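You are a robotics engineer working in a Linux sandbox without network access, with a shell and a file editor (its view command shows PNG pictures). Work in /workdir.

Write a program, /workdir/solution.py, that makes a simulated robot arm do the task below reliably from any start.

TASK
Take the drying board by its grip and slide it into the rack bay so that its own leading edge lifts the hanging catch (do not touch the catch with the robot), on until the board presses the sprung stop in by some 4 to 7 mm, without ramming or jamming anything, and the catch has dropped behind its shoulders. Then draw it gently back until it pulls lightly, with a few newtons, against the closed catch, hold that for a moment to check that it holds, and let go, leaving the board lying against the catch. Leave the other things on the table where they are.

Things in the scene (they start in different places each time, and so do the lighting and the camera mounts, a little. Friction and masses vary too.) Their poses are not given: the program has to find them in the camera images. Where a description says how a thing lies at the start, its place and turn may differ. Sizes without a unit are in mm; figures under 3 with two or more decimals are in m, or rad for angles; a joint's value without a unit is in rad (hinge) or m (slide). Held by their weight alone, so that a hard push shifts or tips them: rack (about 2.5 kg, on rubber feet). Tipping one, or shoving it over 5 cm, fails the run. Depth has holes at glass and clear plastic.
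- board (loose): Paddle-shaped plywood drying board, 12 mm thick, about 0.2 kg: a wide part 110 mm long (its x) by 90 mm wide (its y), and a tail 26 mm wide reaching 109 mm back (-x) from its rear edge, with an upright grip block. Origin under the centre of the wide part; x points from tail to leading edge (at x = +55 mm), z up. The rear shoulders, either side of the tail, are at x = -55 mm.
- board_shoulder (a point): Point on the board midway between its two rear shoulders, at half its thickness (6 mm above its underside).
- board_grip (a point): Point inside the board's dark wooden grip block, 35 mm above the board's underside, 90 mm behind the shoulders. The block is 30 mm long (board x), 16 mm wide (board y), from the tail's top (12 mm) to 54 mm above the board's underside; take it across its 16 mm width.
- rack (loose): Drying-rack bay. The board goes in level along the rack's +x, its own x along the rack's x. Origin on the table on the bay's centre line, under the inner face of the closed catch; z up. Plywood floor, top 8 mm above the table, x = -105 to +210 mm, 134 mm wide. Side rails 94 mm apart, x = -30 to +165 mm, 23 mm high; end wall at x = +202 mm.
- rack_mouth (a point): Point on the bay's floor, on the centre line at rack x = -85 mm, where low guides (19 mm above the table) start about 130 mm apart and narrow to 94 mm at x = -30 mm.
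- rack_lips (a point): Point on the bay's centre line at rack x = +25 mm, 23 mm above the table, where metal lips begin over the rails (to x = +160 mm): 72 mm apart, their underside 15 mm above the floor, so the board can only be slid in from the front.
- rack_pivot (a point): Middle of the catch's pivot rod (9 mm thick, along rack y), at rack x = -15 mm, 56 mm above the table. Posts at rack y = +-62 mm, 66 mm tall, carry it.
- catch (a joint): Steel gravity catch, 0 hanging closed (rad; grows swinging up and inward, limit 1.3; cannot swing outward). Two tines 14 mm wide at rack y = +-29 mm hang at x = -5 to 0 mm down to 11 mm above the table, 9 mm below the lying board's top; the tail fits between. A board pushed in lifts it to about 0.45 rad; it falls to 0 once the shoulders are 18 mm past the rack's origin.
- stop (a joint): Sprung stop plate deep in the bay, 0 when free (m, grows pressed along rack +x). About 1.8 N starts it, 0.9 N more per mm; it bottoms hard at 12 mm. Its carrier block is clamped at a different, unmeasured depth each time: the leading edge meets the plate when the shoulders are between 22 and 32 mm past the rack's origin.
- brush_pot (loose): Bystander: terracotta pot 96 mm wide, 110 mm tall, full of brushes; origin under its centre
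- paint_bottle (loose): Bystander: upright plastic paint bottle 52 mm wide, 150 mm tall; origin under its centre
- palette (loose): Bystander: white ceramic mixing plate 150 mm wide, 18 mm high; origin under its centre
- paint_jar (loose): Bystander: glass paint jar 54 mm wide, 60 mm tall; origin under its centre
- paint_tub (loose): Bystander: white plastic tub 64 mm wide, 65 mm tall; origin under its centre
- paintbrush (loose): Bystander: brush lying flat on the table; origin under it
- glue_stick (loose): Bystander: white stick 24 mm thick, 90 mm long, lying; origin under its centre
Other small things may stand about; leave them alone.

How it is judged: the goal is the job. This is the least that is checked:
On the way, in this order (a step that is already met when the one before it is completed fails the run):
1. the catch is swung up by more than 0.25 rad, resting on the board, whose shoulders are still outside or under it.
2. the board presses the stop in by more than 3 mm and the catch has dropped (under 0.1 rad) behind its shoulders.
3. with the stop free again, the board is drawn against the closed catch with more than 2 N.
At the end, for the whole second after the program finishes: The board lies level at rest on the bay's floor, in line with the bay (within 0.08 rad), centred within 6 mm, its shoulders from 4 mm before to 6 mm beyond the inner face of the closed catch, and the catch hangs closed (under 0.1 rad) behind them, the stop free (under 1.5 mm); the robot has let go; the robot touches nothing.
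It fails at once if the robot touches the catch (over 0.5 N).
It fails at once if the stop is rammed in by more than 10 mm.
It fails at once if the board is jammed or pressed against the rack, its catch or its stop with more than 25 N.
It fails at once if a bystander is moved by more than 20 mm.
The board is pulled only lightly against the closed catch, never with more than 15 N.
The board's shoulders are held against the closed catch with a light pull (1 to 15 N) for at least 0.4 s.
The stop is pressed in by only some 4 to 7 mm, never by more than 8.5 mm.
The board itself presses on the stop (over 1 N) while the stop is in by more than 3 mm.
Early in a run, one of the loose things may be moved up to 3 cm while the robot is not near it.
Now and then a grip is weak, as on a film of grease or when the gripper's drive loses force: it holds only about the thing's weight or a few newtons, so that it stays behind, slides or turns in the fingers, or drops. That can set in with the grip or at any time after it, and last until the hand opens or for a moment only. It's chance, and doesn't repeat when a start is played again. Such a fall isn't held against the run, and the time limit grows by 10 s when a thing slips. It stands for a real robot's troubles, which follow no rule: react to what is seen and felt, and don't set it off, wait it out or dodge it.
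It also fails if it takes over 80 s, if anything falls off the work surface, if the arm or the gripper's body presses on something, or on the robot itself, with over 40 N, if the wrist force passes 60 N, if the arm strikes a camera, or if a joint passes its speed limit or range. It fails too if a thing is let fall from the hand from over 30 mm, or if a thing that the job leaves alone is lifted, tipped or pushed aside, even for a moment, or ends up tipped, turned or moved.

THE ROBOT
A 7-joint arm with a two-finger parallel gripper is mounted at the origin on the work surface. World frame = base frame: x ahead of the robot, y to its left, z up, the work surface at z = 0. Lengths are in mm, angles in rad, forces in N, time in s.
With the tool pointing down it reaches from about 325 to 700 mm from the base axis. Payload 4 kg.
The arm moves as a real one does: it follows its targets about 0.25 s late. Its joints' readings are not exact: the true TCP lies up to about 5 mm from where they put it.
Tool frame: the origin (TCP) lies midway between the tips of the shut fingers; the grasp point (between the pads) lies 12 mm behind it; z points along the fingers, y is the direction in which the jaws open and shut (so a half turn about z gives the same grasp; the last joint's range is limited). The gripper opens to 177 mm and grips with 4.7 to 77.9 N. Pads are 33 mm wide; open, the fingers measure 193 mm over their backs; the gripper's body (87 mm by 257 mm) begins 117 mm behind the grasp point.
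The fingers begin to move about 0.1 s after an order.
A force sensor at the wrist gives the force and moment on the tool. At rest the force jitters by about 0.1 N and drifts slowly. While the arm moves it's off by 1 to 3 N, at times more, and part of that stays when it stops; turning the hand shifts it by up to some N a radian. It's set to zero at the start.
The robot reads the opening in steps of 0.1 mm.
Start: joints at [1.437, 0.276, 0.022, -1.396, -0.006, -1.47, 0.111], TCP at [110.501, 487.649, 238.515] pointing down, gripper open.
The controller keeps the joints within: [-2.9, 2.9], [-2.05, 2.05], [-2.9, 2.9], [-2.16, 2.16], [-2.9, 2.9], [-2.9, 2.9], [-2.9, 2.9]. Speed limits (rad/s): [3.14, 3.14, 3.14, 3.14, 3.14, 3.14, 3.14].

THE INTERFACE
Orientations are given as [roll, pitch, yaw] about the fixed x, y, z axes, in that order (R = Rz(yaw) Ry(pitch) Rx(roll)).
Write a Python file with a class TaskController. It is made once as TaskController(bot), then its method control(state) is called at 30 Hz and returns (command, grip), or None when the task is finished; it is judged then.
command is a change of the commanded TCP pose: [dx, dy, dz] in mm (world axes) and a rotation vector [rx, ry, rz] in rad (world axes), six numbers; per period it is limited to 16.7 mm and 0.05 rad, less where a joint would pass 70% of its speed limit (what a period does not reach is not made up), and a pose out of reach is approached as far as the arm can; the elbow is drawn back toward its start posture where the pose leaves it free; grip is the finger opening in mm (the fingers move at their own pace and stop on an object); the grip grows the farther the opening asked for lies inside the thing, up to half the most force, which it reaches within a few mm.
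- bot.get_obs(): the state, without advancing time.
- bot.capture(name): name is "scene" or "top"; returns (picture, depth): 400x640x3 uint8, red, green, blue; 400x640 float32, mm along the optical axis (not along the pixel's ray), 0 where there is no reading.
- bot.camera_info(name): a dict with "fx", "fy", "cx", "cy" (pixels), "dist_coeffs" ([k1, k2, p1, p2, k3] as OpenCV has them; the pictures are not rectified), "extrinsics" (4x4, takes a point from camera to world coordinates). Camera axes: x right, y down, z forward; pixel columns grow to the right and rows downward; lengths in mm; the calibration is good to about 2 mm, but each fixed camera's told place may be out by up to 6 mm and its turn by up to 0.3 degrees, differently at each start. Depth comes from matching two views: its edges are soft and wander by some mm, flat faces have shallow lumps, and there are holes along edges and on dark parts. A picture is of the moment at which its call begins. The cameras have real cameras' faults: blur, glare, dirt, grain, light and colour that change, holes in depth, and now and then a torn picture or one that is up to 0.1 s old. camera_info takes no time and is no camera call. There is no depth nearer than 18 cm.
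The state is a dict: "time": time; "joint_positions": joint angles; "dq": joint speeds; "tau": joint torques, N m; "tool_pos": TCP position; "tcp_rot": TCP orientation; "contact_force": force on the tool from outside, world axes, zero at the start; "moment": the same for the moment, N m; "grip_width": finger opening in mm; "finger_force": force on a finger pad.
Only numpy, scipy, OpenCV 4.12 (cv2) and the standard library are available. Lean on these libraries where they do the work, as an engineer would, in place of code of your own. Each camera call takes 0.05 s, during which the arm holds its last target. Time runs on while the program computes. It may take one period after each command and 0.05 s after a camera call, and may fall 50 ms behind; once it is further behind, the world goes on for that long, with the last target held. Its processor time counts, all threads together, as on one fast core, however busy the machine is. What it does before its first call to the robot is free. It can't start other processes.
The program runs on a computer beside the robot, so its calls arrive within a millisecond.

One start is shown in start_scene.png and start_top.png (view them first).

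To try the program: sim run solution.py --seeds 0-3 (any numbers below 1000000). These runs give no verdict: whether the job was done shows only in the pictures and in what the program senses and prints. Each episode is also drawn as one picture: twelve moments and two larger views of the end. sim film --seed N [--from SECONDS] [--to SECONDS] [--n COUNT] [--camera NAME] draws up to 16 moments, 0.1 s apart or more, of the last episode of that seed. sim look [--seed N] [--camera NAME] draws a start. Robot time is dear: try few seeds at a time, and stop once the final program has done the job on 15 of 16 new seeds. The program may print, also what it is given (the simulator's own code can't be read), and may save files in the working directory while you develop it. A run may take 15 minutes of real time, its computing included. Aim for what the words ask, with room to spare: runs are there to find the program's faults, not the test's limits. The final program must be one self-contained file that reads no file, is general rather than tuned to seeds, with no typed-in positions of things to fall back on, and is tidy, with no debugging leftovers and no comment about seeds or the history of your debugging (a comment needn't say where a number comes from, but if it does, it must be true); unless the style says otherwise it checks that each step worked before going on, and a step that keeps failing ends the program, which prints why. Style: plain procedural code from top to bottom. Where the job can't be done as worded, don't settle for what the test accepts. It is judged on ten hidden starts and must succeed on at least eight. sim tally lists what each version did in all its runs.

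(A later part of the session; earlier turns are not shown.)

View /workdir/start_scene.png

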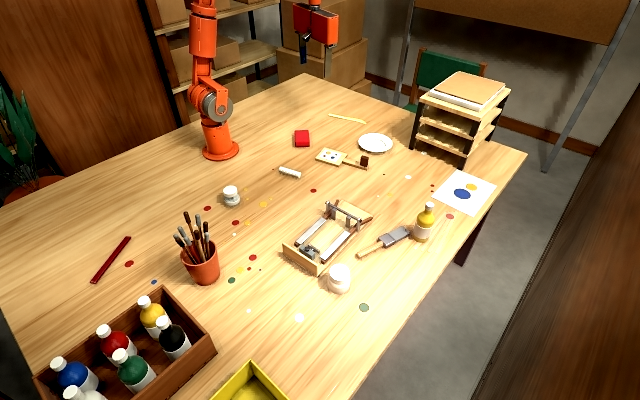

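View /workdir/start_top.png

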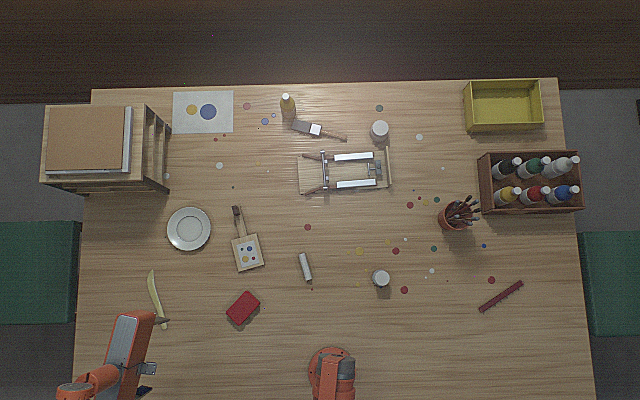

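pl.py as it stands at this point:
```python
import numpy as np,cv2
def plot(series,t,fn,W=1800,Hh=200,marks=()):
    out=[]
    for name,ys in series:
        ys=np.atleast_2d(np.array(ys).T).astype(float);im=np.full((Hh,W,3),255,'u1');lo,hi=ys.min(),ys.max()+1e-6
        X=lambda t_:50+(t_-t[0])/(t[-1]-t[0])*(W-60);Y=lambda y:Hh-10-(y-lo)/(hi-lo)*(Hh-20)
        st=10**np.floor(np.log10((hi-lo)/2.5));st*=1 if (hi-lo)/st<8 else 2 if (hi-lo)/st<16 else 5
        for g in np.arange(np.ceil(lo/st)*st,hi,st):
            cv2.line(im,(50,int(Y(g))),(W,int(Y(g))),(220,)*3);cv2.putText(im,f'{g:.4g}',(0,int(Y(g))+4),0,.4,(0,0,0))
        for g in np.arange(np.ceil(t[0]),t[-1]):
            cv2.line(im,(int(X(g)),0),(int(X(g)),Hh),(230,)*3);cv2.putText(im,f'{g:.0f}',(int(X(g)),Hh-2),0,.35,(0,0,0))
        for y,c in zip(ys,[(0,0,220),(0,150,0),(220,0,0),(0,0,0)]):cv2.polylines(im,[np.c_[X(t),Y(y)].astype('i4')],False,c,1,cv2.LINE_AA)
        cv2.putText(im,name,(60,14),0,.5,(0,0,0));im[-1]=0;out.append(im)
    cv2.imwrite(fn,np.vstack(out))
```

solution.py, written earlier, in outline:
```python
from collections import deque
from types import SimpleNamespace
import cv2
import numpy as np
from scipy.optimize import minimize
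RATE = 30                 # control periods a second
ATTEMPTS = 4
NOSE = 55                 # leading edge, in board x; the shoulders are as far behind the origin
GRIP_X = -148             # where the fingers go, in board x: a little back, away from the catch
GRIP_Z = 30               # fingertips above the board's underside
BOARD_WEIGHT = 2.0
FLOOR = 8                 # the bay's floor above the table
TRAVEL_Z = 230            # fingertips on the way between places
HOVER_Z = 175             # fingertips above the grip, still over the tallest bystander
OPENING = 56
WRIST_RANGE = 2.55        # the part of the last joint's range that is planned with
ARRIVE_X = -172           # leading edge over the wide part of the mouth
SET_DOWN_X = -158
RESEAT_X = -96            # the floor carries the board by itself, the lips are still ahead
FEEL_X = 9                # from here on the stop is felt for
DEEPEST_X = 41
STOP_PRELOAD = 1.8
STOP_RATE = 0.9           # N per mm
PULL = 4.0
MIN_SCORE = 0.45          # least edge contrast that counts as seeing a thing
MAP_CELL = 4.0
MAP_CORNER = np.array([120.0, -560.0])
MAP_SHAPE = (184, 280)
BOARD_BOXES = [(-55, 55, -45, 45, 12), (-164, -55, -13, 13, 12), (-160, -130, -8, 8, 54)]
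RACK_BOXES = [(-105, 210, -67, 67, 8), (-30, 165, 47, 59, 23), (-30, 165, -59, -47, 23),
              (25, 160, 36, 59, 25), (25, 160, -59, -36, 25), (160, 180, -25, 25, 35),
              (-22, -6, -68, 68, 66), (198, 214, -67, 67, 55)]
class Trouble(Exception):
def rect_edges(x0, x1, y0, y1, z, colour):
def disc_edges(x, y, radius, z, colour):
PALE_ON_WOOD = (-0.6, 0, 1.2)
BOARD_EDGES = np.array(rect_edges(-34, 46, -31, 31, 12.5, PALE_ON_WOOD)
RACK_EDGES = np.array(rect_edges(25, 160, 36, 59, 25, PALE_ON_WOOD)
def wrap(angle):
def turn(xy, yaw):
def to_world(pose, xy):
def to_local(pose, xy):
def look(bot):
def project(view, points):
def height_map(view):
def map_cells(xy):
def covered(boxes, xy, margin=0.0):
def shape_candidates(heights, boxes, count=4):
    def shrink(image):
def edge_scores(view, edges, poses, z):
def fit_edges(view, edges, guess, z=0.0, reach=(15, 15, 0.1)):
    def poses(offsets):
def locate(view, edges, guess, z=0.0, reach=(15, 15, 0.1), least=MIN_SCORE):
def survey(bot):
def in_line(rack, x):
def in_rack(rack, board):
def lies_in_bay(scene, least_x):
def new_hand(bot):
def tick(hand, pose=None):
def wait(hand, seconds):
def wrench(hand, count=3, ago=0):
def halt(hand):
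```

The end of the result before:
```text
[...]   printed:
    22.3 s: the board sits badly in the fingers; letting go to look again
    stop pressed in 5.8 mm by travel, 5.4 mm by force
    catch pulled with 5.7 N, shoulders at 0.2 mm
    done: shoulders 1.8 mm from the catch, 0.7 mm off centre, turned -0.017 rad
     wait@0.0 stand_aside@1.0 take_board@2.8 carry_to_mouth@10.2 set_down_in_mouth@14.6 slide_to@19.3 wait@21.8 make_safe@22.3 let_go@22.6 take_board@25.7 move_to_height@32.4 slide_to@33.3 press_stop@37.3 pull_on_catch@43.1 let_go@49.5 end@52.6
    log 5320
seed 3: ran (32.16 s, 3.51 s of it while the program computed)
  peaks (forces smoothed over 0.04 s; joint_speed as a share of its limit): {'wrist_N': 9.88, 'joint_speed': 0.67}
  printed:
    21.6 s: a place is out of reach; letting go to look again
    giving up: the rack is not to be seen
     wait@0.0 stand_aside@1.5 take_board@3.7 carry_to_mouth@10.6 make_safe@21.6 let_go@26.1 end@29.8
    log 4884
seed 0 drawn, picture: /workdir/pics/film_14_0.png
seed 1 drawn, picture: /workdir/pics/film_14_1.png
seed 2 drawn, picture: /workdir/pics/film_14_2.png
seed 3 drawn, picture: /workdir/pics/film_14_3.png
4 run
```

View /workdir/pics/film_14_1.png

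View /workdir/pics/film_14_0.png

```bash
cd /workdir; cat > show.py <<'E'
from pl import *;from solution import *;import pickle,sys
L=pickle.load(open(f'logs/{sys.argv[1]}.pkl','rb'));a,b=float(sys.argv[2]),float(sys.argv[3]);L=[l for l in L if a<l[2]['time']<b]
t=np.array([l[2]['time'] for l in L]);g=lambda k:np.array([l[2][k] for l in L]);c=np.array([l[1] for l in L]);h=c[:,3]
rot=lambda v:np.c_[turn(v[:,:2],-h),v[:,2]]
fr=[l[3] for l in L if l[3]];fr=fr[-1][0] if fr else np.zeros(3)
xy=to_local(fr,g('tool_pos')[:,:2]);cxy=to_local(fr,c[:,:2])
plot([('x',np.c_[xy[:,0],cxy[:,0]]),('y',np.c_[xy[:,1],cxy[:,1]]),('z',np.c_[g('tool_pos')[:,2],c[:,2]]),('F',rot(g('contact_force'))),('M',rot(g('moment'))),('grip',np.c_[g('grip_width'),g('finger_force')])],t,sys.argv[4] if len(sys.argv)>4 else 'pics/a.png')
E
python3 show.py 6410 17.5 43; python3 show.py 5320 8 22 pics/b.png; python3 -c "
import pickle,numpy as np
np.set_printoptions(precision=2,suppress=True,linewidth=200)
for k in(5917,4884):
  L=pickle.load(open(f'logs/{k}.pkl','rb'))
  for l in L[::25]:print(round(l[2]['time'],1),l[1],l[2]['tool_pos'],l[2]['joint_positions'])"
```

View /workdir/pics/a.png

View /workdir/pics/b.png

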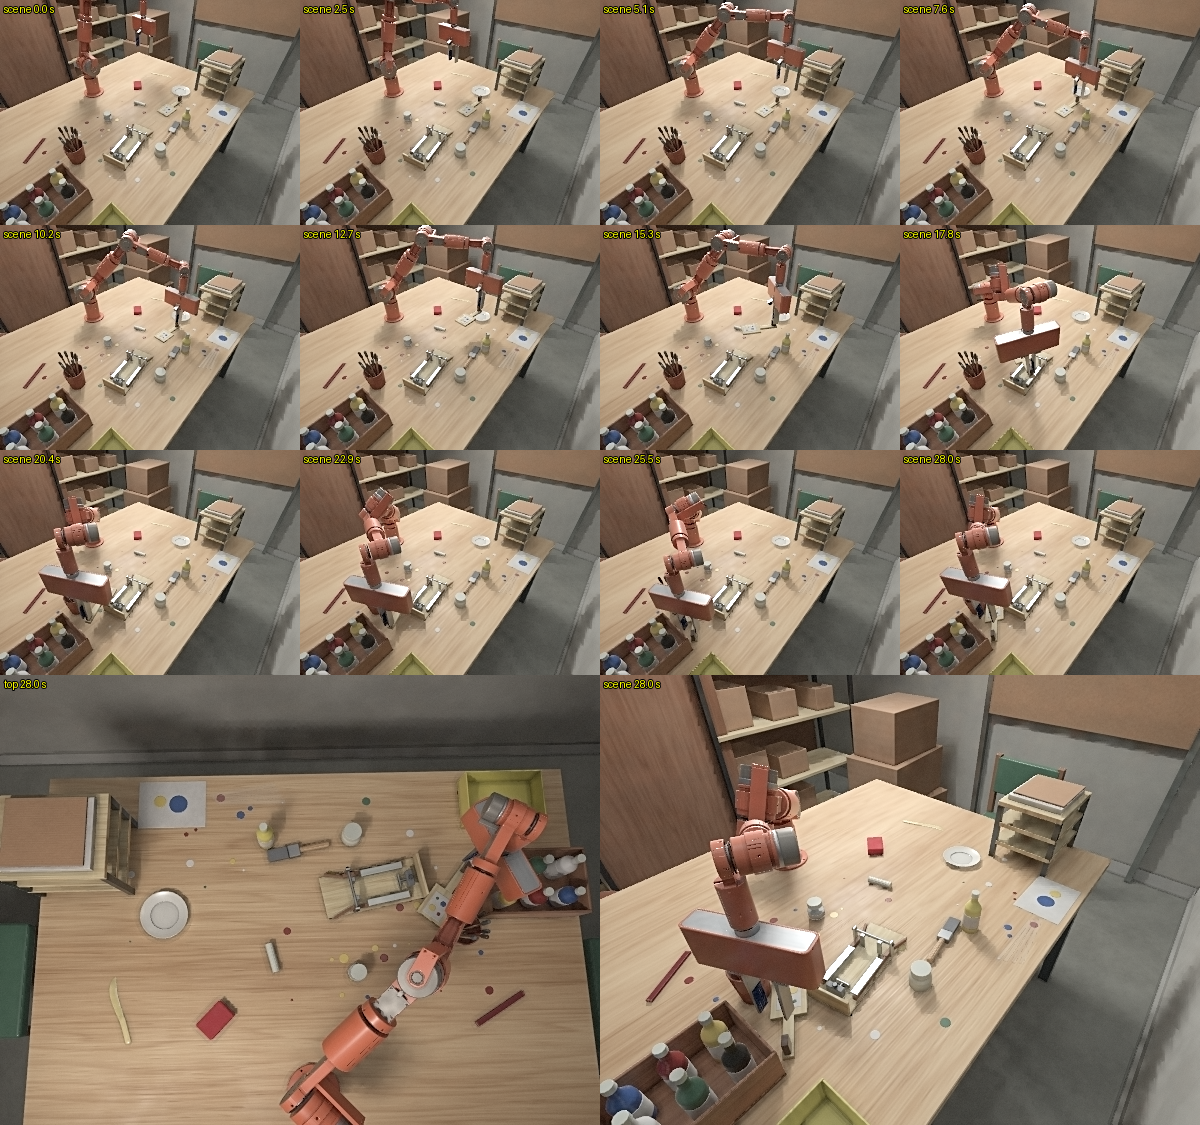

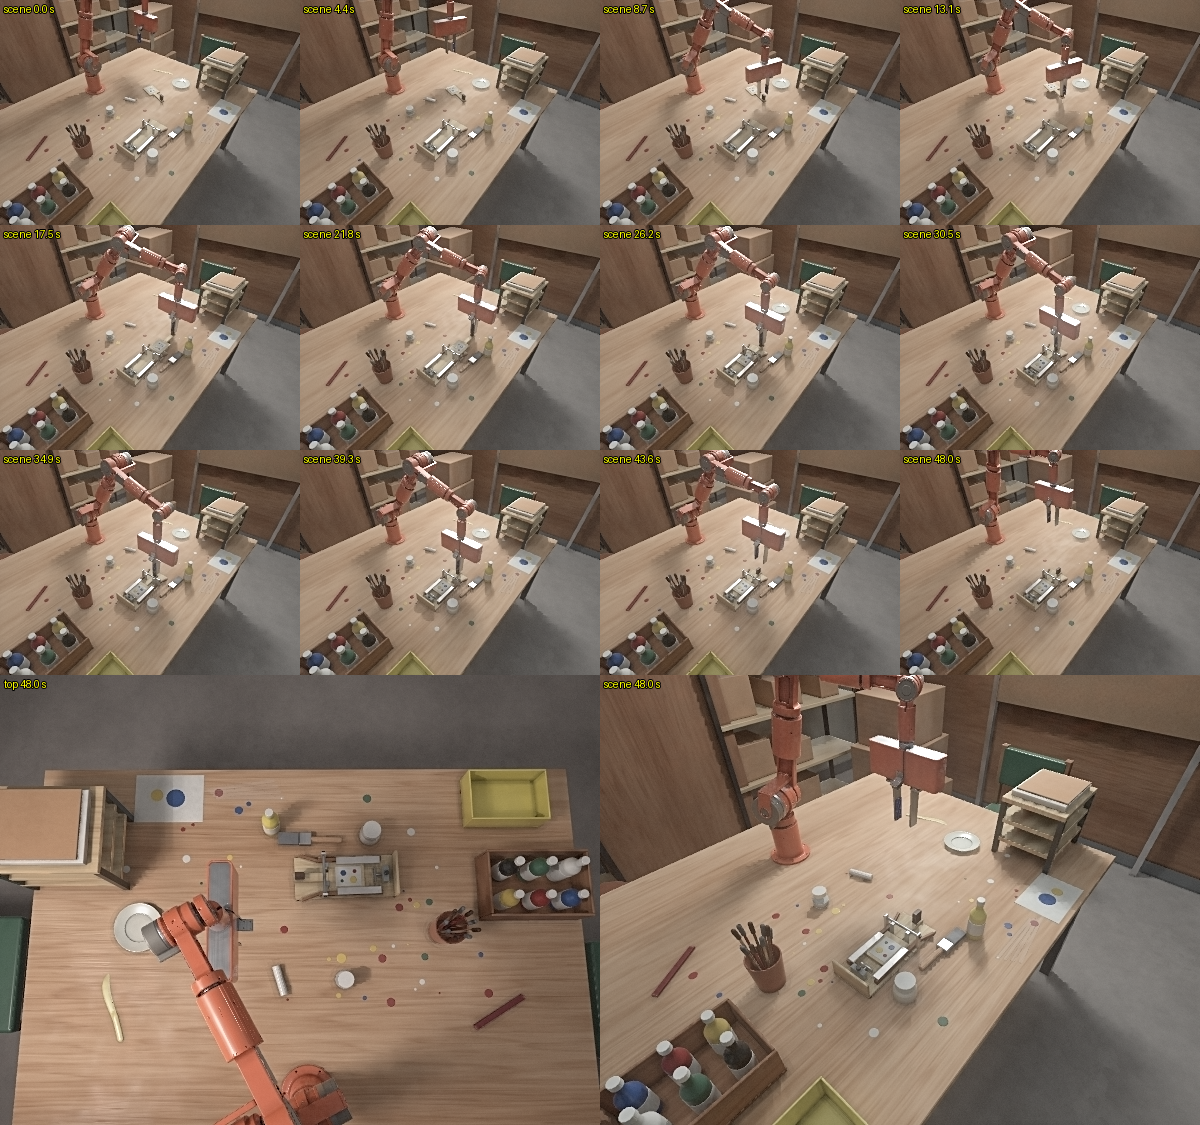

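```text
0.0 [108.13 489.13 236.35   1.35] [108.1  489.08 236.3 ] [ 1.44  0.28  0.03 -1.4  -0.01 -1.47  0.11]
1.6 [275.26 388.28 231.    -1.67] [196.43 440.57 236.03] [ 1.29  0.25 -0.03 -1.44  0.01 -1.45 -0.16]
3.7 [310.51 369.17 229.2   -1.65] [309.02 368.46 232.2 ] [ 1.05  0.25 -0.08 -1.45  0.02 -1.44 -0.53]
4.6 [539.43 350.01 185.11  -1.64] [455.63 358.61 204.72] [ 0.79  0.48 -0.05 -1.19  0.02 -1.47 -0.75]
5.4 [591.91 345.62 175.    -1.64] [593.34 344.1  177.48] [ 0.58  0.75  0.06 -0.81 -0.04 -1.58 -0.87]
6.5 [583.46 327.4   67.58  -1.65] [588.14 334.58 102.99] [ 0.57  0.74  0.06 -1.02 -0.04 -1.39 -0.88]
7.3 [583.34 327.13  62.    -1.65] [586.31 324.67  68.09] [ 0.55  0.74  0.06 -1.11 -0.04 -1.29 -0.88]
8.1 [583.34 327.13  31.03  -1.65] [585.68 325.64  41.3 ] [ 0.55  0.76  0.07 -1.15 -0.05 -1.23 -0.87]
9.0 [583.34 327.13  30.    -1.65] [585.68 325.62  32.05] [ 0.55  0.77  0.08 -1.16 -0.06 -1.21 -0.87]
9.8 [583.34 327.13  30.    -1.65] [585.27 325.41  31.42] [ 0.54  0.77  0.09 -1.17 -0.06 -1.21 -0.86]
10.9 [583.34 327.13  75.06  -1.65] [585.63 325.71  54.94] [ 0.54  0.75  0.1  -1.14 -0.07 -1.26 -0.86]
11.8 [583.34 327.13 150.47  -1.65] [585.91 325.79 131.11] [ 0.53  0.7   0.12 -1.01 -0.08 -1.43 -0.86]
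12.6 [583.34 327.13 165.89  -1.65] [585.67 325.63 167.37] [ 0.52  0.69  0.14 -0.94 -0.09 -1.52 -0.86]
13.4 [588.03 317.85 165.89  -1.68] [586.66 323.96 168.1 ] [ 0.52  0.69  0.14 -0.94 -0.09 -1.52 -0.85]
14.3 [615.42 260.17 165.89  -1.9 ] [606.75 282.38 169.98] [ 0.47  0.69  0.11 -0.93 -0.07 -1.52 -0.77]
15.1 [659.64 147.87 165.89  -2.28] [647.37 188.25 168.06] [ 0.33  0.71  0.06 -0.9  -0.04 -1.53 -0.61]
15.9 [702.61 -13.   165.89  -2.77] [693.01  41.8  168.09] [ 0.13  0.78  0.03 -0.78 -0.02 -1.58 -0.39]
16.8 [ 724.24 -197.42  165.89   -3.3 ] [ 723.33 -138.7   168.5 ] [-0.13  0.94  0.05 -0.47 -0.04 -1.73 -0.11]
17.6 [ 719.36 -367.15  165.89   -3.81] [ 715.76 -259.99  149.07] [-0.44  1.07  1.15 -0.25 -1.03 -1.99  0.14]
18.4 [ 701.05 -492.06  165.89   -4.21] [ 683.36 -372.72  144.97] [-0.67  1.13  1.7  -0.29 -1.54 -2.03  0.38]
19.3 [ 685.81 -561.29  165.89   -4.45] [ 650.97 -448.53  137.99] [-0.78  1.14  1.7  -0.29 -1.56 -2.    0.57]
20.1 [ 681.91 -576.92  165.89   -4.51] [ 636.25 -476.77  135.01] [-0.81  1.14  1.7  -0.29 -1.56 -1.99  0.65]
20.9 [ 635.84 -477.4   132.79   -4.51] [ 636.12 -476.45  130.09] [-0.82  1.14  1.64 -0.31 -1.49 -1.98  0.66]
21.8 [ 635.84 -477.4   114.96   -4.51] [ 636.68 -474.99  117.55] [-0.82  1.08  1.23 -0.41 -1.07 -1.87  0.72]
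22.6 [ 635.84 -477.4    84.24   -4.51] [ 633.71 -477.71   91.35] [-0.8   1.05  0.92 -0.5  -0.78 -1.73  0.73]
23.4 [ 635.84 -477.4    52.73   -4.51] [ 635.53 -478.34   62.91] [-0.77  1.04  0.7  -0.57 -0.6  -1.61  0.73]
24.3 [ 635.84 -477.4    32.85   -4.51] [ 636.47 -477.56   39.5 ] [-0.74  1.05  0.55 -0.59 -0.47 -1.54  0.71]
25.1 [ 636.24 -476.95   32.53   -4.51] [ 639.75 -469.31   30.68] [-0.7   1.06  0.46 -0.58 -0.39 -1.53  0.68]
25.9 [ 636.24 -476.95  157.09   -4.51] [ 641.83 -477.39   94.09] [-0.66  1.1   0.53 -0.32 -0.48 -1.73  0.63]
0.0 [108.14 489.13 236.35   1.35] [108.1  489.08 236.3 ] [ 1.44  0.28  0.03 -1.4  -0.01 -1.47  0.11]
2.2 [203.88 419.06 234.16   0.91] [152.11 458.63 237.8 ] [ 1.39  0.25 -0.04 -1.44  0.01 -1.46  0.19]
3.0 [378.48 291.28 230.16   0.1 ] [340.87 318.13 233.81] [ 1.07  0.26 -0.26 -1.46  0.07 -1.44  0.53]
5.1 [394.13 269.7  223.83   0.07] [387.5  284.6  231.99] [ 0.92  0.28 -0.23 -1.42  0.06 -1.44  0.63]
5.9 [464.37 138.1  175.     0.07] [462.42 144.18 183.27] [ 0.6   0.32 -0.25 -1.52  0.08 -1.32  0.28]
7.0 [449.68 137.09  95.17   0.07] [461.58 136.54 146.03] [ 0.55  0.32 -0.19 -1.61  0.07 -1.22  0.27]
7.9 [444.32 136.72  65.94   0.08] [446.72 135.89  69.07] [ 0.53  0.36 -0.16 -1.77  0.07 -1.01  0.28]
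8.7 [444.32 136.72  37.3    0.08] [446.71 135.26  50.86] [ 0.51  0.38 -0.13 -1.8   0.06 -0.96  0.28]
9.5 [444.32 136.72  30.     0.08] [446.69 135.24  32.34] [ 0.49  0.4  -0.11 -1.83  0.05 -0.92  0.29]
10.4 [444.32 136.72  30.     0.08] [445.98 136.8   31.44] [ 0.48  0.4  -0.09 -1.83  0.04 -0.92  0.29]
11.5 [444.32 136.72  46.1    0.08] [444.86 134.47  36.89] [ 0.47  0.39 -0.08 -1.83  0.04 -0.93  0.3 ]
12.3 [444.32 136.72 111.48   0.08] [446.78 135.32  88.99] [ 0.46  0.32 -0.07 -1.76  0.03 -1.06  0.31]
13.2 [444.32 136.72 192.41   0.08] [446.9  135.36 169.07] [ 0.45  0.25 -0.06 -1.63  0.01 -1.27  0.32]
14.0 [444.32 136.72 244.08   0.08] [446.78 135.29 234.03] [ 0.44  0.21 -0.04 -1.49  0.01 -1.44  0.33]
14.8 [444.32 136.72 249.13   0.08] [446.65 135.23 251.12] [ 0.43  0.21 -0.02 -1.45  0.   -1.48  0.33]
15.7 [443.41 116.2  249.13   0.12] [446.65 128.85 252.25] [ 0.41  0.2  -0.02 -1.46  0.   -1.48  0.3 ]
16.5 [441.41  31.21 249.13   0.29] [444.61  62.36 251.61] [ 0.3   0.17 -0.05 -1.5   0.01 -1.47  0.03]
17.3 [ 443.89 -102.91  249.13    0.56] [443.59 -57.87 251.68] [ 0.08  0.18 -0.11 -1.49  0.02 -1.47 -0.49]
18.2 [ 454.88 -257.51  249.13    0.88] [ 451.48 -209.81  252.28] [-0.24  0.29 -0.11 -1.35  0.03 -1.5  -1.12]
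19.0 [ 472.03 -400.87  249.13    1.2 ] [ 467.73 -358.29  252.7 ] [-0.56  0.49 -0.   -1.05  0.   -1.6  -1.66]
19.8 [ 488.34 -508.09  249.13    1.45] [ 486.09 -481.68  253.51] [-0.75  0.75  0.16 -0.6  -0.11 -1.8  -2.04]
20.7 [ 497.85 -565.07  249.13    1.59] [ 488.18 -539.57  241.04] [-0.94  0.95  1.19 -0.26 -1.05 -2.1  -2.17]
21.5 [ 499.16 -572.75  249.13    1.61] [ 489.97 -546.19  238.56] [-1.02  1.    1.67 -0.3  -1.48 -2.16 -2.21]
22.3 [ 490.29 -545.66  236.07    1.61] [ 488.95 -545.54  232.34] [-1.01  0.99  1.55 -0.31 -1.36 -2.14 -2.2 ]
23.2 [ 490.29 -545.66  224.2     1.61] [ 488.81 -545.67  223.91] [-1.    0.94  1.17 -0.38 -0.96 -2.04 -2.17]
24.0 [ 490.29 -545.66  203.14    1.61] [ 488.95 -545.5   206.26] [-0.99  0.9   0.89 -0.47 -0.7  -1.92 -2.15]
24.8 [ 490.29 -545.66  175.05    1.61] [ 490.5  -545.21  184.55] [-0.96  0.87  0.68 -0.57 -0.52 -1.81 -2.16]
25.7 [ 490.29 -545.66  142.8     1.61] [ 490.45 -545.24  153.35] [-0.94  0.87  0.53 -0.65 -0.4  -1.7  -2.18]
26.5 [ 489.67 -545.9   140.77    1.61] [ 491.07 -544.06  142.33] [-0.91  0.87  0.43 -0.68 -0.32 -1.65 -2.2 ]
27.3 [ 489.67 -545.9   175.      1.61] [ 490.46 -545.38  169.54] [-0.88  0.89  0.39 -0.55 -0.3  -1.74 -2.23]
28.2 [ 482.43 -433.49  189.78    1.61] [ 486.62 -508.51  177.69] [-0.84  0.79  0.31 -0.72 -0.22 -1.67 -2.19]
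29.0 [ 464.06 -148.33  227.28    1.61] [ 473.05 -221.57  218.16] [-0.49  0.31  0.21 -1.39 -0.06 -1.45 -1.84]
```

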